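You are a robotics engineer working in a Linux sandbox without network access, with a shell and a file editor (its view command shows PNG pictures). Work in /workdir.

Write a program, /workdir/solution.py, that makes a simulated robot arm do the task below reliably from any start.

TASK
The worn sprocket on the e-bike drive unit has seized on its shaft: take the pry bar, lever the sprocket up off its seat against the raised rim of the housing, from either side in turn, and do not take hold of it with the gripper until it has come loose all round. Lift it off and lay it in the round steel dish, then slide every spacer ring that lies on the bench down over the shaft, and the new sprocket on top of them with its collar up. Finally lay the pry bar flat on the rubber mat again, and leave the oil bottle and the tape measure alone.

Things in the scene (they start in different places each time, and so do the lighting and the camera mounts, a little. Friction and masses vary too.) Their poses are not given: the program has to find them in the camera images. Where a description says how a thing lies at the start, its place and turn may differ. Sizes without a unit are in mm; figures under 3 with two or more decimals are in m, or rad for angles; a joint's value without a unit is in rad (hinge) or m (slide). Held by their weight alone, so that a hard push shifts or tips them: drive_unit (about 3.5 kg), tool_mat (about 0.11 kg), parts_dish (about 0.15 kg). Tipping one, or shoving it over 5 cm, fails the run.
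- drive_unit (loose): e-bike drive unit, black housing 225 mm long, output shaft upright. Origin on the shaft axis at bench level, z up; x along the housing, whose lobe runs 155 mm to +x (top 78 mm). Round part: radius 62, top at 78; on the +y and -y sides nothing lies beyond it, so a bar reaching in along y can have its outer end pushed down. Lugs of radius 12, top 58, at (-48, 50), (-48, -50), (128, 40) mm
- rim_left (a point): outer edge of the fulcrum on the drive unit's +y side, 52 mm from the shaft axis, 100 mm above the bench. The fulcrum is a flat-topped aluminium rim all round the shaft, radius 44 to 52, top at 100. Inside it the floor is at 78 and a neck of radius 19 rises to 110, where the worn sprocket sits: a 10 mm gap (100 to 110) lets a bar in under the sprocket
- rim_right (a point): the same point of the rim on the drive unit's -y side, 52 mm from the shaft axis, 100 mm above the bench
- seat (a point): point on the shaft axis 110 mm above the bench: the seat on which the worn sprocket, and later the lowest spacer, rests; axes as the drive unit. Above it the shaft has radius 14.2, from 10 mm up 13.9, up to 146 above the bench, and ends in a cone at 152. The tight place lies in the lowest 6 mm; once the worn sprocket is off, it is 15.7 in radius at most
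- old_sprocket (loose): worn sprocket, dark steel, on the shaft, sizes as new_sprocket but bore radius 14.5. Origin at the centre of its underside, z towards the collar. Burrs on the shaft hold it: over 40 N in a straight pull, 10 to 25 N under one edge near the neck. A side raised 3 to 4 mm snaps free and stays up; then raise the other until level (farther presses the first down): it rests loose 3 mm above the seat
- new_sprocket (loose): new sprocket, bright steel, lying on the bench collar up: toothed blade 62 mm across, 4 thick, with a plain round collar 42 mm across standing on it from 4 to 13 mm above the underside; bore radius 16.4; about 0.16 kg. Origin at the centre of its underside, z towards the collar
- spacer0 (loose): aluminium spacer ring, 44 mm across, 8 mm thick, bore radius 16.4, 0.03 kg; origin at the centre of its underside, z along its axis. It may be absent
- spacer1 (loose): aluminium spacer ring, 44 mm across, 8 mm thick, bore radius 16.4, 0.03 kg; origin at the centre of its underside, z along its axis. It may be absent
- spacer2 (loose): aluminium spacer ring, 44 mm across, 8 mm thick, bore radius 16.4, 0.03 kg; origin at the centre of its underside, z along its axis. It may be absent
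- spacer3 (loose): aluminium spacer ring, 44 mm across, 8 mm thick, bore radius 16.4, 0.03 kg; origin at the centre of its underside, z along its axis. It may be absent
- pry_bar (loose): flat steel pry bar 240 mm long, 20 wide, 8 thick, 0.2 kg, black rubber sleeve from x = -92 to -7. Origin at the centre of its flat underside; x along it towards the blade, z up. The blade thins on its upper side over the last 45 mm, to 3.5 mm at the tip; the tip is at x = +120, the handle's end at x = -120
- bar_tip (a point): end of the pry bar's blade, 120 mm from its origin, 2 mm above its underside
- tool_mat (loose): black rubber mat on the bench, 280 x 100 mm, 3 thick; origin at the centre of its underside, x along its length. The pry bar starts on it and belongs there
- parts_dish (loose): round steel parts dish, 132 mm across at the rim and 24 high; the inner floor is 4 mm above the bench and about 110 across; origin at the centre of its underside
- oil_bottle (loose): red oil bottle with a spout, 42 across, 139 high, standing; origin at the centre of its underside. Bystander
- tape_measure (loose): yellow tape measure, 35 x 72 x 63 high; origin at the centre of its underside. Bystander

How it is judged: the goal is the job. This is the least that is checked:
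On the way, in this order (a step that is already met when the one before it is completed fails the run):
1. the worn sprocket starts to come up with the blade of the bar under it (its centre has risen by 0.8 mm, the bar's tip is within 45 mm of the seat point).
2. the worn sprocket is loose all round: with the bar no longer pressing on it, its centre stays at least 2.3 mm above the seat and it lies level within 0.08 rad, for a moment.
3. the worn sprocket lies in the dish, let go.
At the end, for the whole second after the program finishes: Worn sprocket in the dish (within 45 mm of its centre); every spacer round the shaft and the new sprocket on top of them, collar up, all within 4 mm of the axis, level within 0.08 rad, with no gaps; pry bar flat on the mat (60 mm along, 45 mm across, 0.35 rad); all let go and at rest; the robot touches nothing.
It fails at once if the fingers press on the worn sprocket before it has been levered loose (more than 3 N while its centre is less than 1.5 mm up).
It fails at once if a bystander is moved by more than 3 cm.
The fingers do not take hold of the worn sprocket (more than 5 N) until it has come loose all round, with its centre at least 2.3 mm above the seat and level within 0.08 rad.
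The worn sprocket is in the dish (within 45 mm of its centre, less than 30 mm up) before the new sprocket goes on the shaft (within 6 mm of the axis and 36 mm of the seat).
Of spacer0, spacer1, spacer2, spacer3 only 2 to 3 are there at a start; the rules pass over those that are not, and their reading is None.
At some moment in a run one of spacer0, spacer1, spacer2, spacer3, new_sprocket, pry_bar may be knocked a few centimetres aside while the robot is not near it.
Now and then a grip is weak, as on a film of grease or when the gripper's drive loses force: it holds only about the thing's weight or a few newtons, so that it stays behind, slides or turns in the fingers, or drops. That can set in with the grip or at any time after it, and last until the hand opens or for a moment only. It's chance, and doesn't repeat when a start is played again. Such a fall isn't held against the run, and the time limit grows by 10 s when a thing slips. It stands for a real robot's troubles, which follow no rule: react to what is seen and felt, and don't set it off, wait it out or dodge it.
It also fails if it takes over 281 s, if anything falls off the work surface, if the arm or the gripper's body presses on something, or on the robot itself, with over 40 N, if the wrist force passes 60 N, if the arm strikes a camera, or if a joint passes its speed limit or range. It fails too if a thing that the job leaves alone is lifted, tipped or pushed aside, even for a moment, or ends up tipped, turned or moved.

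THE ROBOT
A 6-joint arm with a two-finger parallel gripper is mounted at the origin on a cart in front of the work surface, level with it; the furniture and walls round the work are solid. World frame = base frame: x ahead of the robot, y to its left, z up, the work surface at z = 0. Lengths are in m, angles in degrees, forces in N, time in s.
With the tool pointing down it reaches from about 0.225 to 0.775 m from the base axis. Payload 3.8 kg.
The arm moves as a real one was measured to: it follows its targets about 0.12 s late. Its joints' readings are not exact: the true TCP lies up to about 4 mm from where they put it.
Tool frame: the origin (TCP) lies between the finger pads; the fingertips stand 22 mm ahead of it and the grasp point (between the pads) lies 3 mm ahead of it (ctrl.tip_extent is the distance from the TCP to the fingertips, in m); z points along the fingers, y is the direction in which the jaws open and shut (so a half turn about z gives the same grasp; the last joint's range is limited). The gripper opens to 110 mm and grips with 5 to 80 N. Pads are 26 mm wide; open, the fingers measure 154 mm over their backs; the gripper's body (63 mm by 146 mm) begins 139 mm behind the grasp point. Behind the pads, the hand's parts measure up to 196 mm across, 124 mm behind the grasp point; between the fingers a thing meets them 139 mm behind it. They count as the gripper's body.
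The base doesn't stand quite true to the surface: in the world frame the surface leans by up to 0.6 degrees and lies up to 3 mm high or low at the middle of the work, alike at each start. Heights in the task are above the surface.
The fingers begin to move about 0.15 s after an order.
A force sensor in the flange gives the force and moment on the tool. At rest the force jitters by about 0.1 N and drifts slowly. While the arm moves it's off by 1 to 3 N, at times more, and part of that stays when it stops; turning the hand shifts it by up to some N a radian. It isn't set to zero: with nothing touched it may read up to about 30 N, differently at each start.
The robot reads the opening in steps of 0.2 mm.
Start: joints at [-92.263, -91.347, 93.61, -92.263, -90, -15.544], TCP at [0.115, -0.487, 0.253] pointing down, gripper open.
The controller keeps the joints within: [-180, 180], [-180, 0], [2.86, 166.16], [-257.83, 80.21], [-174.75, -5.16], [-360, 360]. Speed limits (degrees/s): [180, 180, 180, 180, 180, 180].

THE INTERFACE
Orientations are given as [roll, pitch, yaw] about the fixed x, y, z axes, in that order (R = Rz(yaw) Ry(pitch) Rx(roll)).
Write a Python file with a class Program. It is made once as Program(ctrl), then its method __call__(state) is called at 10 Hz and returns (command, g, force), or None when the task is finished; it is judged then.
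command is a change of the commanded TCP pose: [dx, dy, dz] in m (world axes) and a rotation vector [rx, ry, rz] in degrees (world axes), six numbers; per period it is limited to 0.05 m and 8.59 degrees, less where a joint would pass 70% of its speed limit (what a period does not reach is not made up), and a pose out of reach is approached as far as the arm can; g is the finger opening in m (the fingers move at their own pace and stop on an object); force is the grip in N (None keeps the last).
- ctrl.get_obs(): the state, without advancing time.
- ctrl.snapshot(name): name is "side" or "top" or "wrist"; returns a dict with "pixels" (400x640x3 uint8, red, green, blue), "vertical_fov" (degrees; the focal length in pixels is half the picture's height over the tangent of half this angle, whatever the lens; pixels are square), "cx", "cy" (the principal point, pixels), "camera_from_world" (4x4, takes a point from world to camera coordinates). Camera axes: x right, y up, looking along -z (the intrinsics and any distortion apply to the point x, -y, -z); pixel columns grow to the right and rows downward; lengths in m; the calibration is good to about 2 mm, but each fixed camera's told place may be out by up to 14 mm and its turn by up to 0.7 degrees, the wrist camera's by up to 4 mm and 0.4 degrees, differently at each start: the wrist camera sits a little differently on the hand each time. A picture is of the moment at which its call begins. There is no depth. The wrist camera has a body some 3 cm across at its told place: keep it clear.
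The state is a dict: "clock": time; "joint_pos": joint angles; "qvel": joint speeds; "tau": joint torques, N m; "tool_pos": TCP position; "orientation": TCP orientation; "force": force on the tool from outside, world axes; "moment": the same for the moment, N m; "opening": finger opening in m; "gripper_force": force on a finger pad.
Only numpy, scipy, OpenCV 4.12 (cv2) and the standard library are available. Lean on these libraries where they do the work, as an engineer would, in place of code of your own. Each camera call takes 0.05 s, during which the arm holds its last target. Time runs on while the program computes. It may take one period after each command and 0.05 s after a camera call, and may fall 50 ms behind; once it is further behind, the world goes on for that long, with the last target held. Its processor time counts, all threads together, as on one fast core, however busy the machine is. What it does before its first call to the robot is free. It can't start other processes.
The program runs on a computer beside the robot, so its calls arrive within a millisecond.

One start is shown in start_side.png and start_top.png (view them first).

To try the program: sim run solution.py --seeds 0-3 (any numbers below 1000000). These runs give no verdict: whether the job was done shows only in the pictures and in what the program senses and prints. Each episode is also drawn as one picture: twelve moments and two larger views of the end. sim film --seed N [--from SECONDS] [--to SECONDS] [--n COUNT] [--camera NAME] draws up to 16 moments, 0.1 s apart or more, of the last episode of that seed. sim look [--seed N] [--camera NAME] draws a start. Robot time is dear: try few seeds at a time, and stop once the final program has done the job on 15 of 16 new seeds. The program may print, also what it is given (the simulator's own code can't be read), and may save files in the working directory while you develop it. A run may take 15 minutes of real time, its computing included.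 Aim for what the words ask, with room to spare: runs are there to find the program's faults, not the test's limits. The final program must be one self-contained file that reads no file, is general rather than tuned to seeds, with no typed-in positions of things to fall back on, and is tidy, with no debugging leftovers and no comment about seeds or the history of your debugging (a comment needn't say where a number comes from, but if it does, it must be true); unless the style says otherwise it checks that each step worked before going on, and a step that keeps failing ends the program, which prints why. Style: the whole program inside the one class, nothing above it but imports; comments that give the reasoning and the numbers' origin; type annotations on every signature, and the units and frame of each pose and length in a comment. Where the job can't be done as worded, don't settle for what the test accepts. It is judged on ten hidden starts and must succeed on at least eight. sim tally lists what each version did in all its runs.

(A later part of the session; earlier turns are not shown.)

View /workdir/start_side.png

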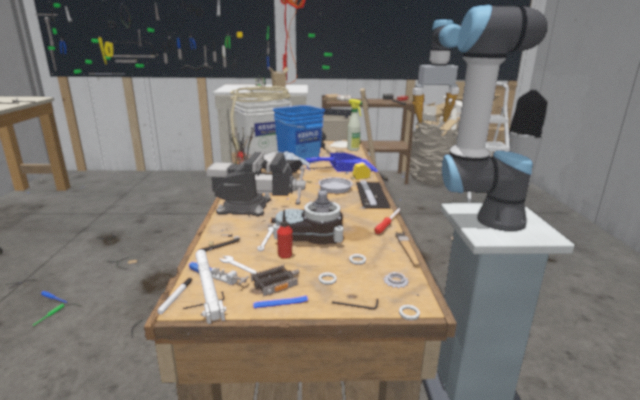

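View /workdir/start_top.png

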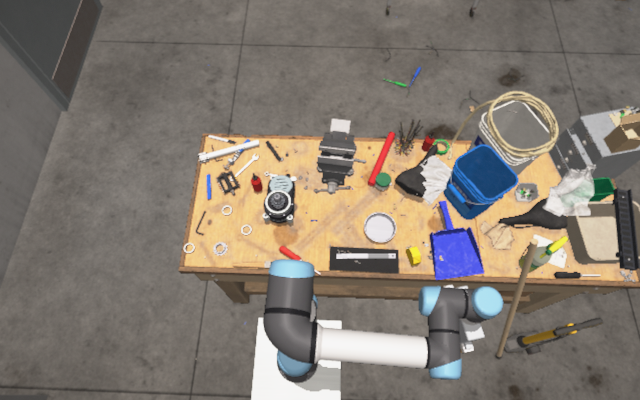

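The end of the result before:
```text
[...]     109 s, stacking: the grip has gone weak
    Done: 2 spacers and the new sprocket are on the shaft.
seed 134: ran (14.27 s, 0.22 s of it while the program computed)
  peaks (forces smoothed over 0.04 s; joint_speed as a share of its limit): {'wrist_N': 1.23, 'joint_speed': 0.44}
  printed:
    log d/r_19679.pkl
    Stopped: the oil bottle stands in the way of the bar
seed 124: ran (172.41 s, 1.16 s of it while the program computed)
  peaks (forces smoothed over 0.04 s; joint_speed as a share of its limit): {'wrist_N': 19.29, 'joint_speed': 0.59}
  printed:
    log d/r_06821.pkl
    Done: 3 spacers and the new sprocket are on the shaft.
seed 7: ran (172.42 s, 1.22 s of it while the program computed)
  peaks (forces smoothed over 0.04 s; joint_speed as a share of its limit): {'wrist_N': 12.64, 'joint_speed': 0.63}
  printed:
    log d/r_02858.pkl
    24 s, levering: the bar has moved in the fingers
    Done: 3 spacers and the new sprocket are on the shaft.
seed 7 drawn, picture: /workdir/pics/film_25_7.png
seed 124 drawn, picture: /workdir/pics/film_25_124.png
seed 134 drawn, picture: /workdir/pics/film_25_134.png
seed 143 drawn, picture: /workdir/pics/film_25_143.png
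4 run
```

```bash
cd /workdir && sed -n 264,560p solution.py
```

```bash
cd /workdir && sed -n 560,822p solution.py
```

```bash
cd /workdir && for i in 05002 19679 06821 02858; do echo == $i; head -32 d/r_$i.txt | cut -c1-220; done; cat t.py off6.py ends.py
```

View /workdir/pics/film_25_134.png

```text
                if len(torques) < 4:
                    raise self.Setback("the blade hangs low")
                return heights[np.flatnonzero(climb < 0.06)[-1]]
        raise self.Setback("the blade did not meet the rim")

    def swing(self, pivot: np.ndarray, pitch: float, rate: float) -> Steps:
        """Turn the hand about a point to the given pitch, at most `rate` degrees a period."""
        count = max(int(np.ceil(abs(pitch - self.pitch) / rate)), 1)
        for now in np.linspace(self.pitch, pitch, count + 1)[1:]:
            turn = Rotation.from_rotvec(self.heading(self.yaw + 90) * (now - self.pitch), degrees=True)
            yield from self.step(pivot + turn.apply(self.pos - pivot), pitch=now)

    def withdraw(self, pivot: np.ndarray) -> Steps:
        """Level the bar about the rim's edge and draw its tip out from under the sprocket."""
        yield from self.swing(pivot, 0.0, 2.0)
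        yield from self.move(self.pos + 0.024 * self.heading(self.yaw) - 0.003 * self.DOWN, settle=0)
        yield from self.rise(settle=2)

    def locate_bar(self) -> Steps:
        """Find the bar near where it was last, lying or leaning. Returns the centre of its top face
        and the yaw and pitch of the way to its tip."""
        self.opening = 0.11
        # The picture is short along tool x, so after a miss the hand is turned for the next.
        view = yield from self.look(self.bar, (270, 180)[self.misses % 2] if self.misses else self.yaw, 0.32)
        score, mat, mat_yaw = self.find_mat(view, self.mat, 0.05, self.mat_yaw + np.arange(-10, 11), 0.002)
        if score > 0.75:  # the mat is in view
            self.mat, self.mat_yaw = mat, mat_yaw
        floor = self.axis[2] - self.RIM_TOP + self.BAR_THICK  # the top of a bar lying on the bench
        _, centre, yaw, _ = max((self.match_bar([view], self.at(self.bar, floor + lift), 0.22, yaw, 0.0, 0.004)
                                 for lift in (0.0, 0.045) for yaw in range(0, 180, 4)), key=lambda match: match[0])

        # Two views from either side of it give its height and slope.
        hand_yaw = min((yaw, yaw + 180, yaw + 360), key=lambda option: abs(option - self.yaw))
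        views = []
        for aside in (0.06, -0.06):
            views.append((yield from self.look(centre + aside * self.heading(hand_yaw + 90), hand_yaw, 0.26)))
        # (pitch, height of the middle above the floor), with its lower end anywhere up to the rim's height.
        poses = [(pitch, self.BAR_HALF * abs(np.sin(np.radians(pitch))) + clear) for pitch in range(-28, 29, 7)
                 for clear in np.arange(0.0, 0.111 - abs(pitch) * 0.0035, 0.015)]
        score, centre, yaw, pitch = max(
            (self.match_bar(views, self.at(centre, floor + lift), 0.03, yaw + turn, pitch, 0.003)
             for pitch, lift in poses for turn in (-6, -3, 0, 3, 6)), key=lambda match: match[0])
        if score < 0.5:
            self.misses += 1
            raise self.Setback("the bar is not to be seen")
        self.bar, yaw, pitch = self.fit_bar(views, centre, yaw, pitch)
        if not self.bar_seen:  # from now on the mat's yaw is the way the blade pointed at the start
            self.bar_seen = True
            self.mat_yaw = self.wrap(self.mat_yaw + 180 * round((yaw - self.mat_yaw) / 180))
        return self.bar, yaw, pitch

    def pick_bar(self, centre: np.ndarray, yaw: float, pitch: float) -> Steps:
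        """Grip the bar by its sleeve, near its centre of mass, and lift it."""
        pitch = pitch if abs(pitch) > 4.5 else 0.0  # chips beside a flat bar made it read up to 3 degrees
        yaw = self.wrap(yaw - 45) + 225  # now the hand's: 45 to 405, well inside the last joint's range
        tool_x, _, down = self.hand(yaw, pitch).as_matrix().T
        forward = -tool_x
        back = 0.022 + 0.028 * (self.misses % 2)  # behind its middle; elsewhere on the sleeve after a miss
        self.tip_ahead = self.BAR_HALF + back
        # TCP with the fingertips level with the underside; the camera's heights are corrected by touch.
        flush = centre - back * forward + (self.BAR_THICK - self.FINGER) * down
        flush[2] += self.bench - (self.axis[2] - self.RIM_TOP)
        self.opening = 0.04
        yield from self.travel(flush - 0.05 * down, yaw)
        yield from self.move(flush - 0.05 * down, pitch=pitch, settle=0)
        yield from self.move(flush - 0.012 * down, pitch=pitch)
        touch = yield from self.probe(down, 0.018, 0.008, 3.0)
        if touch is None:  # nothing under it here, so the fingers reach past it
            self.bar_below = self.FINGER - 0.006
        else:
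            if self.strokes and pitch == 0:  # no truer height is known yet than this touch gives
                self.bench += touch[2] - flush[2]
            yield from self.move(touch - 0.0005 * down, pitch=pitch, settle=0)
            self.bar_below = self.FINGER + 0.0003
        yield from self.close(0.020, self.BAR_GRIP)
        view = self.shoot()
        self.hole = self.find_hole(view, self.project(view, centre - 0.107 * forward), 0.18)
        tip = centre + self.BAR_HALF * forward - self.axis
        if np.hypot(*tip[:2]) < 0.036 and tip[2] < 0.02:  # it was dropped with its blade in the gap
            yield from self.withdraw(self.at(self.axis + self.RIM_OUTER * self.heading(yaw), self.bench + self.RIM_TOP))
        else:
            yield from self.move(self.pos - 0.015 * self.DOWN, pitch=pitch, settle=2)
            self.check_bar()
        # Its place is along the middle of the mat, pointing as it did at the start.
        spot = self.mat - back * self.heading(self.mat_yaw)
        self.refuge = self.at(spot, self.bench + self.MAT_THICK + self.FINGER), self.mat_yaw + 180

    def check_bar(self) -> None:
        """A greasy grip may keep its force, but the hole in the handle then moves in the picture,
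        about a pixel per mm. (On a bar that has fallen upside down the hole hardly shows.)"""
        if self.hole is not None:
            hole = self.find_hole(self.shoot(), self.hole, 0.0)
            if hole is None or np.linalg.norm(hole - self.hole) > 4:
                raise self.Setback("the bar has moved in the fingers")

    def tidy_bar(self) -> Steps:
        """See that the bar lies on the mat, and lay it there if it fell or was knocked aside."""
        for _ in range(3):
            centre, yaw, pitch = yield from self.locate_bar()
            along, across = ((centre - self.mat) @ self.heading(self.mat_yaw + turn) for turn in (0, 90))
            askew = self.wrap(yaw - self.mat_yaw)
            # About half of what the task allows along, across and in turn.
            if abs(along) < 0.025 and abs(across) < 0.022 and abs(askew) < 10 and abs(pitch) < 4.5:
                return
            yield from self.pick_bar(centre, yaw, pitch)
            yield from self.set_down()
        raise self.GiveUp("the bar does not stay on the mat")

    # ------------------------------------------------------------------ the sprockets and spacers

    def gauge_sprocket(self, guesses: Iterable[float]) -> Steps:
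        """Measure the sprocket on the shaft (see fit_teeth) from two slanting views along the
        housing, in which the teeth on both sides stand out against its black floor."""
        self.opening = 0.11
        views = []
        for along in (-0.135, 0.135):
            views.append((yield from self.look(
                self.axis + along * self.heading(self.unit_yaw), self.unit_yaw + 270, self.TRAVEL)))
        return self.fit_teeth(views, guesses)

    def remove_worn(self) -> Steps:
        """Take the loose worn sprocket, from the shaft or from where it fell, to the dish."""
        if self.worn_rise is None:  # after a setback: first look where it was let go
            if np.linalg.norm((self.let_go - self.axis)[:2]) < 0.05:
                rise, tilt, contrast = yield from self.gauge_sprocket(np.arange(0.0, 0.04, 0.003))
                if contrast > 0.3:  # it is on the shaft
                    self.worn_rise = rise
                    if rise < 0.002 or (rise < 0.004 and tilt > 0.05):  # and has caught again
                        yield from self.attempt("loosening", self.loosen, 2)
            elif (yield from self.worn_in_dish()):
                return
        if self.worn_rise is not None:
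            yield from self.pull_worn()
        else:
            fallen = [centre for kind, centre in (yield from self.search(self.let_go[1])) if kind == "worn"]
            if not fallen:
                raise self.Setback("the worn sprocket is not to be seen")
            yield from self.pick_round("worn", min(fallen, key=lambda point: np.linalg.norm(point - self.let_go)))
        spot, yaw = self.dish_spot  # the dish's floor is 4 mm up
        self.refuge = self.at(spot, self.bench + 0.004 + self.BLADE_THICK + 0.001 + self.FINGER), yaw
        yield from self.set_down()
        if not (yield from self.worn_in_dish()):
            raise self.Setback("the worn sprocket is not in the dish")

    def pull_worn(self) -> Steps:
        """Grip the worn sprocket by its collar and draw it up off the shaft."""
        rise, self.worn_rise = self.worn_rise, None
        self.let_go, self.opening = self.axis, 0.11
        yield from self.travel(self.axis, 180, settle=4)
        self.axis = self.rim_centre(self.shoot())  # the levering may have shifted the unit
        # The fingertips come down on the rim, clear of the teeth: that gives the seat's true height.
        self.opening = 0.092
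        yield from self.move(self.at(self.axis, self.bench + self.RIM_TOP + self.FINGER + 0.006))
        touch = yield from self.probe(self.DOWN, 0.016, 0.007, 3.0)
        if touch is None:
            raise self.Setback("the fingers did not meet the rim")
        self.bench = touch[2] - self.FINGER - self.RIM_TOP
        below = self.BLADE_THICK + 0.0015 + self.FINGER  # fingertips just above its blade
        yield from self.move(self.at(self.axis, self.bench + self.SEAT + rise + below))
        zero = yield from self.feel()
        yield from self.close(0.042, self.RING_GRIP)
        # The bore has only 0.3 mm of play: give way sideways, and start slowly (m a period).
        rate = 0.0
        while self.pos[2] < self.bench + self.SHAFT_TOP + below + 0.008:
            yield from self.step(self.pos + self.give(zero) - rate * self.DOWN)
            rate = min(rate + 0.00015, 0.002)
            if (self.wrench() - zero)[2] < -20:
                raise self.Setback("the worn sprocket sticks on the shaft")

    def worn_in_dish(self) -> Steps:
        """Whether a dark ring is seen on the dish's bright floor. Taking the median over rays from its
        centre makes the edge of a shadow harmless."""
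        self.opening = 0.11
        view = yield from self.look(self.dish, self.yaw, self.TRAVEL)
        x, y = np.mgrid[-0.03:0.031:0.003, -0.03:0.031:0.003].reshape(2, -1, 1)
        centres = self.at(self.dish, self.axis[2] - self.RIM_TOP + 0.01) + np.stack([x, y, 0 * x], -1)
        rays = np.array([self.heading(yaw) for yaw in range(0, 360, 15)])
        bore, blade, floor = (self.sample(view, centres + radius * rays, "shade") for radius in (0.009, 0.023, 0.036))
        return np.median(np.minimum(bore, floor) - blade, 1).max() > 0.25  # in trials 0.08 when empty, else 0.45 or more

    def search(self, y: float) -> Steps:
        """List the spacers and sprockets on the bench to 0.45 m either side of the line at `y`. Three
        high views cover the depth within reach and look behind the housing from both sides."""
        self.opening = 0.11
        views = []
        for eye in ((0.68, y - 0.15), (0.64, y + 0.05), (0.46, y)):
            views.append((yield from self.look(np.r_[eye, 0.0], 180, 0.32)))
        return self.find_rings(views, np.array([0.55, y, 0.0]), (0.29, 0.45), 0.002)

    def stack_next(self) -> Steps:
        """Put one more spacer on the shaft or, if none is left, the new sprocket. Returns which."""
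        rings, self.rings = self.rings, []  # after a setback, the bench is searched afresh
        if not rings or (self.stacked < 3 and all(kind != "spacer" for kind, _ in rings)):
            rings = yield from self.search(self.axis[1] + 0.15)  # the parts lie on the unit's left
        spacers = [ring for ring in rings if ring[0] == "spacer"]
        self.spacers = min(max(self.spacers, self.stacked + len(spacers)), 3)
        wanted = "spacer" if self.stacked < self.spacers else "sprocket"
        choice = next((ring for ring in rings if (ring[0] == "spacer") == (wanted == "spacer")), None)
        if choice is None:
            raise self.Setback(f"the {wanted} to go on next is not to be seen")
        below = yield from self.pick_round(wanted, choice[1])
        yield from self.thread(wanted, below)
        self.stacked += wanted == "spacer"
        self.rings = [ring for ring in rings if ring is not choice]
        return wanted

    def check_stack(self) -> Steps:
        """The new sprocket's teeth must be level, and as high as the spacers are thick."""
        height = self.stacked * self.SPACER_THICK
        rise, tilt, _ = yield from self.gauge_sprocket((height, height + 0.003))
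        # Its bright flanks are seen along with its top, so in trials it read up to 1.5 mm low.
        if not -0.003 < rise - height < 0.001 or tilt > 0.06:
            yield from self.press_stack("sprocket")

    def pick_round(self, kind: str, centre: np.ndarray) -> Steps:
        """Pick a spacer up by its outside or a sprocket by its collar. Returns how far its underside
        is below the TCP."""
        self.opening = 0.11
        view = yield from self.look(centre, self.grasp_yaw(centre, None), self.TRAVEL)
        near = self.find_rings([view], centre, (0.11, 0.11), 0.001)
        same = [point for other, point in near if (other == "spacer") == (kind == "spacer")]
        if not same:
            self.misses += 1
            raise self.Setback(f"the {kind} is no longer there")
        found = min(same, key=lambda point: np.linalg.norm(point - centre))
        if np.linalg.norm(found - centre) > 0.012:  # it was knocked: measure from straight above again
            view = yield from self.look(found, self.yaw, self.TRAVEL)
        radii = (self.BORE, 0.022, 0.026) if kind == "spacer" else (self.BORE, 0.029, 0.034)
        centre, _ = self.peak(*self.match_round(view, found, (radii[2] + 0.004,) * 2, 0.0002, radii))

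        # Beside a spacer the fingertips land on the bench, beside a collar on the sprocket's blade.
        width, ledge = (0.044, 0.0) if kind == "spacer" else (0.042, self.BLADE_THICK)
        self.opening = width + (0.014 if kind == "spacer" else 0.008)
        yield from self.travel(centre, self.grasp_yaw(centre, view))
        level = self.bench + ledge + self.FINGER
        yield from self.move(self.at(centre, level + 0.014))
        touch = yield from self.probe(self.DOWN, 0.021, 0.009, 3.0)
        if touch is None or touch[2] > level + 0.0065:
            self.misses += 1
            raise self.Setback(f"the fingers found no room beside the {kind}")
        yield from self.move(self.at(centre, touch[2] + 0.0008), settle=0)
        yield from self.close(width, self.RING_GRIP)
        yield from self.move(self.pos - 0.012 * self.DOWN, settle=2)
        self.refuge = touch, self.yaw
        return self.FINGER + ledge + 0.0006

    def grasp_yaw(self, centre: np.ndarray, view: View | None) -> float:
        """The hand yaw with most room round a ring: for fingers and body from the unit and the
        bottle and, if a view is given, bare wood under the fingertips."""
        # Discs (x, y, radius) in the unit's frame that cover the housing and its lugs.
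        discs = np.array([(0, 0, 0.062), (0.05, 0, 0.056), (0.095, 0, 0.06),
                          (-0.048, 0.05, 0.012), (-0.048, -0.05, 0.012), (0.128, 0.04, 0.012)])
        low = np.r_[self.axis + discs[:, :2] @ self.level_axes(self.unit_yaw), [self.bottle]]
        high = np.array([self.axis, self.bottle])  # shaft and spout reach up to the gripper's body
        tips = np.stack(np.meshgrid(np.linspace(-0.015, 0.015, 9), np.outer((-1, 1), (0.033, 0.037, 0.041))), -1)

        def merit(yaw: float) -> float:
            """Room (m), up to 20 mm, less small charges for things under the tips and for turning."""
            room = min(self.room(low, centre, yaw, (0.015, 0.048), np.r_[discs[:, 2], 0.026]),
                       self.room(high, centre, yaw, (0.032, 0.078), 0.015), 0.02)
            bare = 1.0 if view is None else self.sample(view, centre + tips @ self.level_axes(yaw), "bare").mean()
            return room + 0.03 * bare - 2e-5 * abs(yaw - 180)

        ranked = sorted(np.arange(90.0, 270.0, 7.5), key=merit, reverse=True)
        good = [yaw for yaw in ranked if merit(yaw) > merit(ranked[0]) - 0.012]
        return float(good[5 * self.misses % len(good)])  # another one after a miss

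    def thread(self, kind: str, below: float) -> Steps:
        """Slide the ring in the hand, its underside `below` the TCP, down the shaft onto the stack."""
        goal = self.bench + self.SEAT + self.stacked * self.SPACER_THICK + below
        entry = self.bench + self.SHAFT_TOP + below
        try:
            yield from self.travel(self.axis, 180)
            yield from self.move(self.at(self.axis, entry + 0.002))
            zero = yield from self.feel()
            if (yield from self.slide_down(entry - 0.008, zero, 0.0008)) > entry - 0.007:
                raise self.Setback(f"the {kind} does not go over the shaft")
            self.refuge = None  # from here on it can only fall into place
            yield from self.slide_down(goal + 0.006, zero, 0.0013)
            seated = abs((yield from self.slide_down(goal - 0.003, zero, 0.0006, goal + 0.0012)) - goal) < 0.0015
        except self.Setback as reason:
            if np.linalg.norm((self.let_go - self.axis)[:2]) > 0.02 or (self.refuge is not None and self.loaded()):
                raise
            print(f"{self.state['clock']:.0f} s, {kind} over the shaft: {reason}")
            seated = False
        yield from self.release()
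        if not seated:
            yield from self.press_stack(kind)

    def slide_down(self, end: float, zero: np.ndarray, rate: float, home: float = 0.0) -> Steps:
        """Lower what is held along the shaft to the TCP height `end` at `rate` m a period, giving way
        sideways. A touch below `home` ends it; a catch above that (the shaft's end, the burrs) is
        felt round in a spiral. Returns the height reached."""
        middle, tries = None, 0
        while self.pos[2] > end:
            height = self.state["tool_pos"][2]
            if (self.wrench() - zero)[2] < 3.5:
```

```text
            if (self.wrench() - zero)[2] < 3.5:
                yield from self.step(self.pos + self.give(zero) + rate * self.DOWN)
                continue
            yield from self.step(self.at(self.pos, height + 0.0002))
            if height < home or tries == 10:
                return height
            middle = self.pos if middle is None else middle
            tries, rate = tries + 1, 0.0006
            aside = 0.0007 * np.sqrt(tries) * self.heading(137.5 * tries)  # evenly spread, out to 2.2 mm
            yield from self.move(self.at(middle + aside, height + 0.001), settle=1)
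        return self.pos[2]

    def press_stack(self, kind: str) -> Steps:
        """Press on the top of the stack with the fingertips; a setback unless the ring is on and home."""
        self.opening = 0.035  # 3.6 mm clear of the shaft, over the ring's top face
        top = self.bench + self.SEAT + self.stacked * self.SPACER_THICK + self.FINGER
        goal = top + (self.SPACER_THICK if kind == "spacer" else 0.013)
        yield from self.travel(self.axis, 180)
        yield from self.move(self.at(self.axis, self.bench + self.SHAFT_TOP + self.FINGER + 0.008))
        touch = yield from self.probe(self.DOWN, self.pos[2] - top + 0.003, 0.009, 5.0)
        if touch is None or touch[2] < goal - 0.004:
            raise self.Setback(f"the {kind} is not on the shaft")
        if touch[2] > goal + 0.0015:
            # It hangs: take it by its outside where it is and work it down.
            self.opening = 0.056
            yield from self.move(self.at(self.axis, touch[2] + 0.001), settle=4)
            yield from self.move(self.at(self.axis, touch[2] - 0.006), speed=0.01)
            zero = yield from self.feel()
            yield from self.close(0.043, self.RING_GRIP)
            height = yield from self.slide_down(goal - 0.009, zero, 0.0007, goal - 0.0045)
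            yield from self.release()
            if height > goal - 0.0045:
                raise self.GiveUp(f"the {kind} is stuck part of the way down the shaft")
        yield from self.release()

    # ------------------------------------------------------------------ moving and feeling

    @staticmethod
    def hand(yaw: float, pitch: float) -> Rotation:
        """The tool's orientation in the world."""
        return Rotation.from_euler("xyz", [180, pitch, yaw], degrees=True)

    @staticmethod
    def heading(yaw: float) -> np.ndarray:
        """The level unit vector at a yaw."""
        return np.array([np.cos(np.radians(yaw)), np.sin(np.radians(yaw)), 0.0])

    def level_axes(self, yaw: float) -> np.ndarray:
        """The x and y axes, as rows, of a level frame at a yaw."""
        return np.array([self.heading(yaw), self.heading(yaw + 90)])

    @staticmethod
    def wrap(angle: float) -> float:
        """The same angle, between -180 and 180."""
        return (angle + 180) % 360 - 180

    @staticmethod
    def at(point: np.ndarray, z: float) -> np.ndarray:
        """The point above or below another at height z."""
        return np.array([point[0], point[1], z])

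    def step(self, pos: np.ndarray, yaw: float | None = None, pitch: float | None = None) -> Steps:
        """Command a pose for one period, then see that the grip still holds."""
        self.yaw = self.yaw if yaw is None else yaw
        self.pitch = self.pitch if pitch is None else pitch
        rot = self.hand(self.yaw, self.pitch)
        command = np.r_[pos - self.pos, (rot * self.rot.inv()).as_rotvec(degrees=True)]
        self.pos, self.rot = np.array(pos, float), rot
        yield command, self.opening, self.grip
        if self.loaded():  # note where the thing would fall
            self.let_go = np.array(self.state["tool_pos"])
            if self.grip == self.BAR_GRIP:
                self.bar = self.let_go - (self.tip_ahead - self.BAR_HALF) * self.heading(self.yaw)
        if self.held is not None:
            if abs(self.state["opening"] - self.held) > 0.004:
                self.held = None
                yield from self.wait(2)  # the fingers shut if it is gone
                raise self.Setback("it slipped in the fingers" if self.loaded() else "it slipped out")
            # A weak grip is no use for levering or lifting off. A ring that is already under way is
            # carried on, since where it is going is as near as anywhere to put it down.
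            if self.state["gripper_force"] < 0.5 * self.grip and (self.refuge is None or self.grip == self.BAR_GRIP):
                self.held = None
                raise self.Setback("the grip has gone weak")

    def loaded(self) -> bool:
        """Whether the fingers are shut on something."""
        return self.opening == 0 and self.state["opening"] > 0.004

    def wait(self, periods: int) -> Steps:
        """Hold the pose."""
        for _ in range(periods):
            yield from self.step(self.pos)

    def move(self, pos: np.ndarray, yaw: float | None = None, pitch: float = 0.0,
             speed: float = 0.25, settle: int = 3) -> Steps:
        """Go straight to a pose at a mean speed (m/s), easing in and out; then wait out the arm's lag."""
        pos = np.array(pos, float)
        # High views are pulled in, to keep the elbow well short of straight.
        pos[:2] *= min(1.0, min(0.80, 0.92 - 0.62 * pos[2]) / np.hypot(*pos[:2]))
        start = np.r_[self.pos, self.yaw, self.pitch]
        way = np.r_[pos, self.yaw if yaw is None else yaw, pitch] - start
        length = np.linalg.norm(way[:3])
        # 52 degrees/s peaks at 8.2 a period, under the limit; the root keeps acceleration near 1.2 m/s^2.
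        seconds = max(length / speed, np.linalg.norm(way[3:]) / 52, np.sqrt(length / 0.25))
        zero = self.wrench()[:3]
        for phase in np.linspace(0, np.pi, int(np.ceil(10 * seconds)) + 2)[1:]:
            now = start + way * (1 - np.cos(phase)) / 2
            yield from self.step(now[:3], now[3], now[4])
            push = self.wrench()[:3] - zero
            zero = zero + 0.2 * push  # follows the sensor's offset, which shifts as the hand turns
            if way[2] < 0.001 and np.linalg.norm(push) > 15:
                yield from self.step(self.state["tool_pos"] - 0.012 * way[:3] / max(length, 0.012))
                yield from self.wait(3)
                raise self.Setback("the hand ran into something")
        yield from self.wait(settle)

    def rise(self, settle: int = 0) -> Steps:
        """Go straight up to the travelling height, if below it."""
        if self.pos[2] < self.bench + self.TRAVEL - 0.005:
            yield from self.move(self.at(self.pos, self.bench + self.TRAVEL), pitch=self.pitch, settle=settle)

    def travel(self, point: np.ndarray, yaw: float, height: float = TRAVEL, settle: int = 1) -> Steps:
        """Go over everything on the bench to `height` above the bench over a point."""
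        yield from self.rise()
        yield from self.move(self.at(point, self.bench + height), yaw, settle=settle)

    def look(self, point: np.ndarray, yaw: float, height: float) -> Steps:
        """A wrist picture with the camera straight above a point and the TCP `height` above the bench."""
        yield from self.travel(point + self.EYE_BACK * self.heading(yaw), yaw, height, settle=3)
        return self.shoot()

    def wrench(self) -> np.ndarray:
        """Force (N) and moment about the flange (N m), world axes, with the sensor's offset."""
        return np.r_[self.state["force"], self.state["moment"]]

    def feel(self) -> Steps:
        """The mean wrench at rest, as the zero for the next contact."""
        total = np.zeros(6)
        for _ in range(3):
            yield from self.wait(1)
            total += self.wrench()
        return total / 3

    def give(self, zero: np.ndarray) -> np.ndarray:
        """A level step (m) that yields to a sideways push on the fingers. The moment, 0.33 m above
        them, shows that push with less noise than the force. The arm's measured stiffness is about
        7 N/mm, so 0.04 mm/N takes off a quarter each period, which is stable with its lag."""
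        moment = (self.wrench() - zero)[3:]
        push = np.array([-moment[1], moment[0], 0.0]) / 0.33
        return np.clip((push - np.clip(push, -0.3, 0.3)) * 4e-5, -0.0004, 0.0004)

    def probe(self, way: np.ndarray, reach: float, speed: float, limit: float) -> Steps:
        """Advance along a unit vector at `speed` (m/s) until pushed back with `limit` N. Returns the
        TCP there, or None if nothing is met within `reach`."""
        zero = yield from self.feel()
        for _ in range(int(reach / speed * 10) + 1):
            yield from self.step(self.pos + way * speed / 10)
            if -(self.wrench() - zero)[:3] @ way > limit:
                touch = np.array(self.state["tool_pos"])
                yield from self.step(self.pos + way * ((touch - self.pos) @ way))  # undo the lag's overshoot
                return touch
        return None

    def close(self, width: float, force: float) -> Steps:
        """Grip a thing of the given width, and watch the grip from now on. The pads sink in by 3 to 8 mm."""
        self.opening, self.grip = 0.0, force
        for _ in range(12):
            yield from self.wait(1)
            if self.state["gripper_force"] > 0.9 * force:
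                break
        yield from self.wait(2)
        if not -0.011 < self.state["opening"] - width < 0.002:
            self.misses += 1
            raise self.Setback(f"gripped {self.state['opening'] * 1000:.0f} mm, not {width * 1000:.0f}")
        self.held = self.state["opening"]
        self.misses = 0

    def set_down(self) -> Steps:
        """Carry what is held to its refuge, lower it until it touches and let go."""
        spot, yaw = self.refuge
        if np.linalg.norm((spot - self.pos)[:2]) > 0.003:
            yield from self.travel(spot, yaw)
        yield from self.move(spot - 0.011 * self.DOWN, yaw, speed=0.18)
        self.held = None
        if (yield from self.probe(self.DOWN, 0.02, 0.007, 3.5)) is None:
            raise self.Setback("nothing was felt underneath")
        yield from self.release()

    def release(self) -> Steps:
        """Open a little, so as not to sweep anything aside, and go up."""
        self.held = self.refuge = None
        if self.opening == 0:
            self.opening = self.state["opening"] + 0.018 if self.loaded() else 0.002
            yield from self.wait(5)
        yield from self.rise()

    # ------------------------------------------------------------------ seeing

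    def shoot(self, name: str = "wrist") -> View:
        """Take a picture and work out its layers: "metal" (bright and colourless), "wood" (warm in
        colour), "shade" (log brightness), and from colour ratios, which shadows leave alone, "red"
        and "bare" (1 where the bench top shows)."""
        snap = self.ctrl.snapshot(name)
        rgb = snap["pixels"].astype(np.float32)
        red, green, blue = cv2.split(rgb)
        bright = (red + green + blue) / 3
        colour = cv2.max(cv2.max(red, green), blue) - cv2.min(cv2.min(red, green), blue)
        redness = np.clip(((red - green) / (red + green + 10) - 0.22) / 0.12, 0, 1)
        focal = rgb.shape[0] / 2 / np.tan(np.radians(snap["vertical_fov"]) / 2)
        return {"name": name, "told": np.array(snap["camera_from_world"], float),
                "lens": np.array([[focal, 0, -snap["cx"]], [0, -focal, -snap["cy"]], [0, 0, -1]]),
                "metal": np.maximum(bright - 1.5 * colour, 0), "shade": np.log(bright + 5),
                "wood": np.clip(red - blue, 0, 130), "red": redness,
                "bare": ((red - blue) / (red + blue + 10) > 0.125) * (1 - redness)}

    def camera(self, view: View, fix: np.ndarray | None = None) -> np.ndarray:
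        """The 3 x 4 matrix from world points to pixels, corrected for the wrist camera's mounting."""
        error = np.eye(4)
        if view["name"] == "wrist":
            fix = self.eye_fix if fix is None else fix
            error[:3, :3], error[:3, 3] = cv2.Rodrigues(fix[3:])[0], fix[:3]
        return view["lens"] @ (error @ view["told"])[:3]

    def project(self, view: View, points: np.ndarray) -> np.ndarray:
        """Pixels (column, row) of world points."""
        matrix = self.camera(view)
        image = points @ matrix[:, :3].T + matrix[:, 3]
        return image[..., :2] / image[..., 2:]

    def unproject(self, view: View, pixels: np.ndarray, z: float, fix: np.ndarray | None = None) -> np.ndarray:
        """World (x, y) of pixels, on the level plane at height z."""
        matrix = self.camera(view, fix) @ np.array([[1, 0, 0], [0, 1, 0], [0, 0, z], [0, 0, 1]])
        return cv2.perspectiveTransform(pixels[:, None], np.linalg.inv(matrix))[:, 0]

    def sample(self, view: View, points: np.ndarray, layer: str) -> np.ndarray:
        """A layer's values at a 2-D array of world points."""
        return cv2.remap(view[layer], self.project(view, points).astype(np.float32), None, cv2.INTER_LINEAR)

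    def correlate(self, views: list[View], layer: str, centre: np.ndarray, axes: np.ndarray,
                  half: tuple[float, float], cell: float, pattern: np.ndarray) -> tuple[np.ndarray, np.ndarray]:
        """Redraw views on the plane through `centre` spanned by the two unit vectors `axes`, `half`
        to each side in squares of size `cell`, and slide a pattern over them. Returns the mean
        correlation and the 3 x 3 matrix that takes its (row, column, 1) to world points."""
        count = np.round(np.array(half) / cell).astype(int)
        grid = np.c_[axes.T * cell, centre - count * cell @ axes]
        size = tuple(int(n) for n in 2 * count[::-1] + 1)
        score = 0
        for view in views:
            warp = self.camera(view) @ np.r_[grid[:, [1, 0, 2]], [[0, 0, 1]]]
            image = cv2.warpPerspective(view[layer], warp, size, flags=cv2.INTER_LINEAR | cv2.WARP_INVERSE_MAP)
            image[::2, ::2] += 4  # a faint grain, so that blank areas score 0 rather than 0 / 0
            score = score + cv2.matchTemplate(image, pattern, cv2.TM_CCOEFF_NORMED) / len(views)
        grid[:, 2] += grid[:, :2] @ (np.array(pattern.shape) // 2)
        return score, grid

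    @staticmethod
    def peak(score: np.ndarray, grid: np.ndarray) -> tuple[np.ndarray, float]:
        """The world point of the highest correlation, and its value."""
        row, column = np.unravel_index(np.argmax(score), score.shape)
        return grid @ [row, column, 1], float(score[row, column])

    @staticmethod
    def rectangle(half: tuple[float, float], margin: float, cell: float) -> np.ndarray:
```

```text
== 05002
0.0 find_mat (0.9571 [ 496.6 -266.4    0. ] 85)
12.4 lever_yaw 274
12.4 lever_yaw 106
13.7 place_in_dish ([ 622.6 -239.     7.2] 247.5)
13.7 survey  None [589.6 109.   95.2] -0.004777 16 [799.6  36.   -4.8] [ 637.6 -239.     7.2] [ 1.9  0.4  0.1 -3.3 -0.3 -0.1]
15.0 find_mat (0.9446 [ 495.9 -267.6   -4.8] 84)
17.2 locate_bar  ([ 481.4 -268.5    7.4] 79.24 -0.3628)
21.3 probe  [ 477.3 -290.2   26.3]
22.0 close (0.02) None 0.01672
22.0 find_hole [328000 332000]
22.6 find_hole [328000 333000]
24.9 find_hole [328000 333000]
27.5 touch_rim  0.1237
30.4 probe  [600.7 -51.5 125.6]
37.8 find_hole [328000 333000]
37.8 lever (274) None
41.4 find_hole [328000 333000]
44.0 touch_rim  0.1232
46.9 probe  [545.  263.7 125. ]
53.4 find_hole [328000 333000]
53.4 lever (106) None
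60.0 probe  [ 493.5 -289.4   26.7]
61.5 set_down  None
64.6 gauge_sprocket  (0.00288 0.006987 0.6783)
70.0 probe  [589.5 109.  120.9]
71.6 close (0.042) None 0.03895
74.7 pull_worn  None [589.3 109.1  95.2] -0.001134 16 [799.6  36.   -4.8] [ 637.6 -239.     7.2] [ 1.9  0.4  0.1 -3.3 -0.3 -0.1]
79.3 probe  [ 622.5 -239.    32.4]
80.7 set_down  None
81.7 worn_in_dish  True
86.8 find_rings ((spacer [478.  241.1   0.2]) (spacer [412.  233.1   0.2]) (sprocket [572.  345.1   0.2]))
86.8 grasp_yaw 180
== 19679
0.0 find_mat (0.9055 [ 412. -306.    0.] 90)
== 06821
0.0 find_mat (0.9588 [ 497.1 -260.4    0. ] 85)
12.1 lever_yaw 269
12.1 lever_yaw 98
13.2 place_in_dish ([ 608.2 -211.1    8.4] 225)
13.2 survey  None [530.2  81.9  96.4] -0.003551 8 [716.2 155.9  -3.6] [ 623.2 -211.1    8.4] [ 1.4 -2.4 -0.4  4.9 -1.  -0.3]
14.6 find_mat (0.9202 [ 471.3 -252.4   -3.6] 86)
16.8 locate_bar  ([ 479.5 -242.     9.2] 85.77 -1.399)
21.4 probe  [ 478.  -264.1   25.9]
22.1 close (0.02) None 0.01672
22.1 find_hole [328000 334000]
22.7 find_hole [328000 335000]
24.8 find_hole [328000 335000]
27.2 touch_rim  0.1233
30.2 probe  [527.3 -78.3 125.1]
37.6 find_hole [328000 335000]
37.6 lever (269) None
41.2 find_hole [328000 334000]
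43.6 touch_rim  0.1232
46.5 probe  [507.7 241.1 125. ]
53.0 find_hole [328000 334000]
53.0 lever (98) None
59.7 probe  [ 469.7 -274.3   26.3]
61.2 set_down  None
64.2 gauge_sprocket  (0.002859 0.00253 0.5517)
69.2 probe  [530.   81.7 121. ]
70.8 close (0.042) None 0.03895
73.9 pull_worn  None [529.9  81.8  96.4] -0.001003 8 [716.2 155.9  -3.6] [ 623.2 -211.1    8.4] [ 1.4 -2.4 -0.4  4.9 -1.  -0.3]
78.5 probe  [ 608.4 -211.2   32.3]
79.9 set_down  None
80.9 worn_in_dish  True
85.7 find_rings ((spacer [454.  361.8   1.4]) (spacer [484.  225.8   1.4]) (spacer [372.  411.8   1.4]) (sprocket [580.  303.8   1.4]))
85.7 grasp_yaw 180
== 02858
0.0 find_mat (0.9208 [ 471.6 -276.2    0. ] 85)
12.4 lever_yaw 270
12.4 lever_yaw 81
14.3 place_in_dish ([ 614.2 -244.8   10. ] 225)
14.3 survey  None [471.8 211.6  98. ] -0.00204 -9 [678.8 144.6  -2. ] [ 624.8 -255.4   10. ] [ 0.1  0.8  0.2 -3.6 -1.8 -0.4]
15.6 find_mat (0.9226 [ 465.5 -274.6   -2. ] 87)
17.8 locate_bar  ([ 466.7 -279.8   11.4] 87.82 -0.06168)
22.6 probe  [ 466.  -301.9   25.9]
23.3 close (0.02) None 0.01349
23.3 find_hole [327000 334000]
23.9 find_hole [327000 341000]
26.6 find_mat (0.9241 [ 465.5 -274.6   -2. ] 87)
28.8 locate_bar  ([ 466.8 -280.2   11.6] 88.03 -1.183)
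33.8 probe  [ 466.2 -302.3   25.6]
34.5 close (0.02) None 0.01254
34.5 find_hole [327000 335000]
35.1 find_hole [327000 337000]
37.7 find_hole [327000 337000]
40.1 touch_rim  0.1232
43.1 probe  [471.7  51.3 125.1]
50.5 find_hole [327000 337000]
50.5 lever (270) None
54.5 find_hole [327000 337000]
56.8 touch_rim  0.1237
59.7 probe  [496.8 370.4 125.5]
66.2 find_hole [327000 336000]
66.2 lever (81) None
73.0 probe  [ 464.3 -296.6   26.3]
74.5 set_down  None
78.3 gauge_sprocket  (0.003061 0.00684 0.686)
83.0 probe  [471.5 211.5 119.9]
84.6 close (0.042) None 0.03667
import pickle,numpy as np,cv2,sys
np.set_printoptions(precision=3,suppress=True,linewidth=220)
def load(n): return pickle.load(open('d/r_%s.pkl'%n,'rb'))
def mont(s,idx,cols=3,sc=1,out='m.png',crop=None):
    ims=[]
    for i in idx:
        im=np.ascontiguousarray(s[i]['pixels'][...,::-1])
        if crop: im=im[crop[1]:crop[3],crop[0]:crop[2]]
        im=cv2.resize(im,None,fx=sc,fy=sc,interpolation=cv2.INTER_CUBIC); cv2.putText(im,'%d t=%.1f %s'%(i,s[i]['st']['clock'],s[i]['tag'][-40:]),(3,14),0,.5,(0,255,0)); ims.append(im)
    while len(ims)%cols: ims.append(ims[0]*0)
    cv2.imwrite(out,np.vstack([np.hstack(ims[i:i+cols]) for i in range(0,len(ims),cols)]))
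def show(l,t0,t1,k=1):
    L=[x for x in l if t0<=x['clock']<=t1]; z=np.r_[L[0]['force'],L[0]['moment']]
    for x in L[::k]:
        w=np.r_[x['force'],x['moment']]-z
        print('%.1f'%x['clock'],x['tag'][-22:],(x['tool_pos']*1000).round(1),'e',((x['tool_pos']-x['cmd'][:3])*1000).round(1),'p%.1f'%x['cmd'][4],w[:3].round(1),w[3:].round(2),'o%.1f g%.0f'%(x['opening']*1000,x['gripper_force']))
import importlib
def prog(mod='base'):
    P=importlib.import_module(mod).Program
    class C:
        tip_extent=.022
        def get_obs(s): return dict(tool_pos=np.zeros(3),orientation=np.array([180,0,90.]),clock=0)
        def snapshot(s,n): return s.d
    if not hasattr(P,'job'): P.job=lambda s:iter(())
    c=C(); p=P(c)
    def view(d):
        c.d=d; p.state=d['st']; p.eye_fix=d.get('fix',np.zeros(6)); return p.shoot(d['name'])
    return p,view
def plot(series,out='p.png',w=900,h=260,cols=2):
    ims=[]
    for name,x,ys in series:
        im=np.full((h,w,3),255,np.uint8); x=np.array(x); Y=np.atleast_2d(ys); lo,hi=Y.min(),Y.max()+1e-9
        X=lambda v:(40+(v-x.min())/(np.ptp(x)+1e-9)*(w-50)); F=lambda v:h-20-(v-lo)/(hi-lo)*(h-40)
        for v in np.linspace(lo,hi,6): cv2.line(im,(40,int(F(v))),(w,int(F(v))),(225,)*3); cv2.putText(im,'%.2f'%v,(0,int(F(v))),0,.35,(0,0,0))
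        for v in np.linspace(x.min(),x.max(),13): cv2.line(im,(int(X(v)),0),(int(X(v)),h),(225,)*3); cv2.putText(im,'%.1f'%v,(int(X(v))-10,h-4),0,.35,(0,0,0))
        for y,c in zip(Y,[(200,0,0),(0,0,220),(0,150,0),(0,0,0),(200,0,200)]): cv2.polylines(im,[np.c_[X(x),F(y)].astype(np.int32)],0,c,1,cv2.LINE_AA)
        cv2.putText(im,name,(50,14),0,.5,(0,0,0)); ims.append(im)
    while len(ims)%cols: ims.append(ims[0]*0+255)
    cv2.imwrite(out,np.vstack([np.hstack(ims[i:i+cols]) for i in range(0,len(ims),cols)]))
def levers(l):
    from scipy.spatial.transform import Rotation as R
    segs=[];cur=[]
    for x in l:
        if x['cmd'][4]>0: cur.append(x)
        elif cur: segs.append(cur);cur=[]
    S=[]
    for g in segs:
        Rs=R.from_euler('xyz',[x['orientation'] for x in g],degrees=True)
        f=Rs.inv().apply([x['force'] for x in g]); m=Rs.inv().apply([x['moment'] for x in g]); a=[x['orientation'][1] for x in g]
        fw=np.array([x['force'] for x in g]); 
        S.append([('Fz world',a,fw[:,2]-fw[0,2]),('Fx tool, My/.33',a,[f[:,0]-f[0,0],(m[:,1]-m[0,1])/.33]),('tau sh/el',a,[[x['tau'][i]-g[0]['tau'][i] for x in g] for i in (3,4)]),('ez',a,np.clip([1000*(x['tool_pos'][2]-x['cmd'][2]) for x in g],.3,1))])
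    plot([s[i] for i in range(4) for s in S],cols=len(S),w=1800//len(S))
def lev2(l,cols=4):
    segs=[];cur=[]
    for x in l:
        if x['cmd'][4]>0: cur.append(x)
        elif cur: segs.append(cur);cur=[]
    S=[]
    for g in segs:
        a=np.array([x['orientation'][1] for x in g]); k=np.argmax(a)+1; t=np.array([x['tau'][2] for x in g]); S.append(('elbow t=%.0f'%g[0]['clock'],a,t-t[0]))
    return S
from t import *
p,view=prog('solution'); S=[]
for n in sys.argv[1:]:
    l,s=load(n); notes=open('d/r_%s.txt'%n).read()
    import re
    sv=[x for x in notes.split('\n') if 'survey' in x][0]; A=[np.array(a.split(),float)/1000 for a in re.findall(r'\[([^\]]*)\]',sv)]
    m=[x for x in notes.split('\n') if 'find_mat' in x][1]; p.mat=np.array(re.findall(r'\[([^\]]*)\]',m)[0].split(),float)/1000; p.mat_yaw=float(m.split()[-1][:-1])
    p.axis,p.bottle,p.dish=A[:3]; p.bench=p.axis[2]-.1; uy=p.find_lobe([view(d) for d in s[1:6]])
    sur=[d for d in s if 'survey' in d['tag']]
    for k,d in enumerate(sur[-2:]):
        if k==0 and len(sur)<8: continue
        v=view(d); im=d['pixels'].copy()
        if k: T=p.clutter(v,p.at(p.dish,.09),.06); c,yaw=p.place_in_dish(v); c=p.at(c,.09); B=[(c,(.018,.048))]
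        else: T=p.clutter(v,p.at(p.axis+.19*p.heading(uy+270),.06),0); yaw=p.lever_yaw(uy+270,v); B=[(p.at(p.axis+r*p.heading(yaw),.06),h) for r,h in((.22,(.045,.01)),(.185,(.035,.028)))]; print(n,'turn',yaw-uy-270)
        for q in p.project(v,T).astype(int): cv2.circle(im,tuple(q),0,(255,0,255),-1)
        for c,h in B: cv2.polylines(im,[p.project(v,c+np.array([(-1,-1),(-1,1),(1,1),(1,-1)])*h@p.level_axes(yaw)).astype(np.int32)],1,(0,255,0))
        S.append(dict(d,pixels=im,tag=n))
mont(S,range(len(S)),4,1.7,crop=(190,0,460,240))
# end-of-run sheet: slanting view of the stack, the bar/dish view and the top view, for each log
from t import *
rows=[]
for n in sys.argv[1:]:
    l,s=load(n); g=[d for d in s if 'gauge' in d['tag']][-2]; b=[d for d in s if 'locate_bar' in d['tag']][-1]; top=[d for d in s if d['name']=='top'][-1]
    from numpy.linalg import inv
    f=200/np.tan(np.radians(g['vertical_fov'])/2); c=(g['camera_from_world']@np.r_[g['axis']+[0,0,.02],1]); u,v=int(g['cx']+f*c[0]/-c[2]),int(g['cy']-f*c[1]/-c[2])
    a=cv2.resize(g['pixels'][max(v-55,0):v+55,u-65:u+65],(355,300),interpolation=cv2.INTER_CUBIC)
    r=np.hstack([a,cv2.resize(b['pixels'],(480,300)),cv2.resize(top['pixels'][130:290,170:450],(525,300),interpolation=cv2.INTER_CUBIC)])[...,::-1].copy()
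    cv2.putText(r,n,(3,14),0,.5,(0,255,0)); rows.append(r)
cv2.imwrite('m.png',np.vstack(rows))
```

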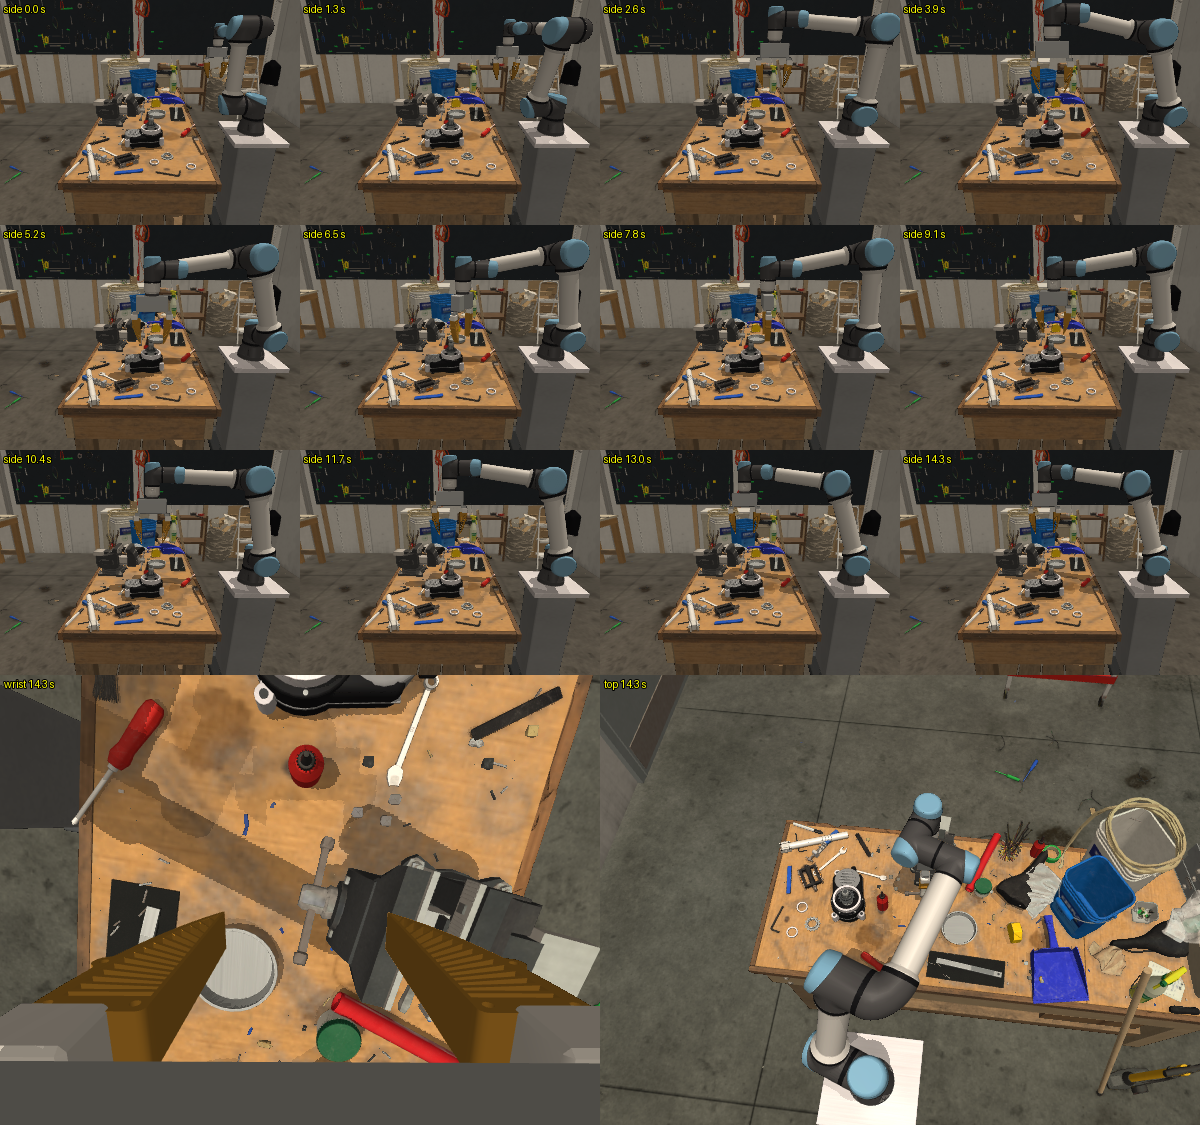

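```bash
cd /workdir && ls; ls pics | head -30; ls pics | wc -l; ls d | head -80; cat ed.py; cat plans.py inject.py
```

```bash
cd /workdir && cat > off7.py <<'E'
from t import *
p,view=prog('solution')
l,s=load('19679'); top=view(s[0])
middle, half = np.array([0.55, 0.0, 0.0]), (0.35, 0.65)
rim,_=p.peak(*p.match_round(top, middle - p.RIM_TOP * p.DOWN, half, 0.002, (p.RIM_INNER, p.RIM_OUTER, 0.056)))
V=[view(d) for d in s[1:6]]; p.calibrate(V,rim); uy=p.find_lobe(V); top["told"][:3, 3] -= top["told"][:3, :3] @ (p.axis-rim)
b=p.find_bottle(top,V); print(p.axis,uy,b,(b-p.axis)@p.level_axes(uy).T)
mont(s,range(1,7))
E
python3 off7.py; grep -h survey d/r_*.txt | cut -c1-120
```

```text
L
base.py
d
dev.py
ed.py
ends.py
ex1.py
ex2.py
ex3.py
harness.py
inject.py
m.png
m2.png
o.py
off1.py
off2.py
off3.py
off4.py
off5.py
off6.py
p.png
pics
plans.py
rec.py
solution.py
sp.py
sp2.py
start_side.png
start_top.png
t.py
film_13_1.png
film_13_2.png
film_13_3.png
film_13_4.png
film_17_0.png
film_17_1.png
film_17_2.png
film_17_3.png
film_1_0.png
film_21_11.png
film_21_12.png
film_21_15.png
film_21_7.png
film_25_124.png
film_25_134.png
film_25_143.png
film_25_7.png
film_2_1.png
film_3_1.png
film_4_1.png
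film_5_1.png
film_6_1.png
film_9_0.png
film_9_1.png
film_9_2.png
look_1.png
look_10.png
look_11.png
look_12.png
look_13.png
46
ex1_5397.pkl
r_00406.pkl
r_00406.txt
r_01423.pkl
r_01423.txt
r_02161.pkl
r_02161.txt
r_02858.pkl
r_02858.txt
r_04444.pkl
r_04444.txt
r_04823.pkl
r_04823.txt
r_05002.pkl
r_05002.txt
r_05397.pkl
r_05397.txt
r_06821.pkl
r_06821.txt
r_07944.pkl
r_07944.txt
r_12168.pkl
r_12168.txt
r_19679.pkl
r_19679.txt
r_a.pkl
r_b.pkl
s=open('solution.py').read()
def rep(a,b):
    global s
    assert s.count(a)==1,(s.count(a),a)
    s=s.replace(a,b)
def fn(name,new):
    "replace one method"
    global s
    a=s.index('    def %s('%name)
    import re
    m=re.compile(r'\n\n    (def |@|# ---)').search(s,a)
    s=s[:a]+new.strip('\n')+(s[m.start():] if m else '\n') if new.strip() else s[:a]+s[m.start()+2:]
def save(): open('solution.py','w').write(s)
PLANS={5397:["'lever/swing' in t and s.pitch>15","'set_down/travel' in t and 'remove_worn' in t and r>.13","'thread/travel' in t and z>.18"],
1423:["'touch_rim' in t","'pull_worn' in t and z>.165","'thread/slide_down' in t and z<.16"],
406:["'lever/travel' in t and len(s.strokes)==1 and r<.08","'thread/travel' in t and r<.09 and z>.18"],
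4823:["'lever/swing' in t and len(s.strokes)==1 and s.pitch>20","'thread/move' in t","'thread/travel' in t and z>.18 and s.stacked==3"]}

_Q=Program
class Program(_Q):
    "drops the part by opening the fingers for a moment, hidden from the program"
    def __call__(s,st):
        if not hasattr(s,'plan_'): s.plan_=list(PLANS[int(abs(st['force'][0])*1000)]); s.k_=0; s.n_=0
        if s.k_>0: st=dict(st,opening=s.o_,gripper_force=s.grip)
        r=_Q.__call__(s,st)
        if r is None: return r
        if s.k_>0: s.k_-=1; return (r[0],s.o_+.014 if s.k_>2 else r[1],r[2])
        if s.plan_ and s.held is not None and eval(s.plan_[0],dict(s=s,t=s.tag,np=np,r=np.linalg.norm((s.pos-s.axis)[:2]),z=s.pos[2],o=st['opening'])):
            print('INJECT %.1f'%st['clock'],s.plan_.pop(0)); s.k_=5; s.o_=st['opening']; return (r[0],s.o_+.014,r[2])
        return r
```

```text
[0.605 0.175 0.096] 9.0 [ 0.626  0.048 -0.004] [ 0.001 -0.129]
12.0 survey  None [482.8   6.7  97.3] -0.002695 -14 [704.8 164.7  -2.7] [ 594.8 -268.3    9.3] [ 2.  -2.3 -0.4  0.1 -3.6
13.5 survey  None [525.  152.1  98.1] -0.001859 16 [717.  220.1  -1.9] [ 593.  -369.9   10.1] [-1.  -0.9 -0.2 -1.2  0.8 
13.5 survey  None [514.6 233.3  99.5] -0.0004621 -16 [583.6  31.3  -0.5] [ 645.6 -234.7   11.5] [-1.4  1.7  0.3 -5.8  2.
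14.3 survey  None [471.8 211.6  98. ] -0.00204 -9 [678.8 144.6  -2. ] [ 624.8 -255.4   10. ] [ 0.1  0.8  0.2 -3.6 -1.8 -
12.2 survey  None [493.4  56.3  99.4] -0.0005791 2 [715.4 163.3  -0.6] [ 593.4 -246.7   11.4] [ 2.2  1.1  0.2 -2.4  2.4 
13.7 survey  None [589.6 109.   95.2] -0.004777 16 [799.6  36.   -4.8] [ 637.6 -239.     7.2] [ 1.9  0.4  0.1 -3.3 -0.3 
13.5 survey  None [579.1 144.2  98.8] -0.001223 -16 [600.1  23.2  -1.2] [ 601.1 -386.8   10.8] [ 3.4 -1.3 -0.3 -1.7  4.2
13.2 survey  None [530.2  81.9  96.4] -0.003551 8 [716.2 155.9  -3.6] [ 623.2 -211.1    8.4] [ 1.4 -2.4 -0.4  4.9 -1.  -
13.0 survey  None [495.7  82.4  95.9] -0.004069 -16 [729.7 210.4  -4.1] [ 526.7 -399.6    7.9] [ 2.2 -2.2 -0.3 -1.6 -5.9
13.3 survey  None [509.9 173.9  94.2] -0.005797 -14 [704.9 166.9  -5.8] [ 593.9 -285.1    6.2] [ 1.7  1.6  0.3 -1.6  0.8
```

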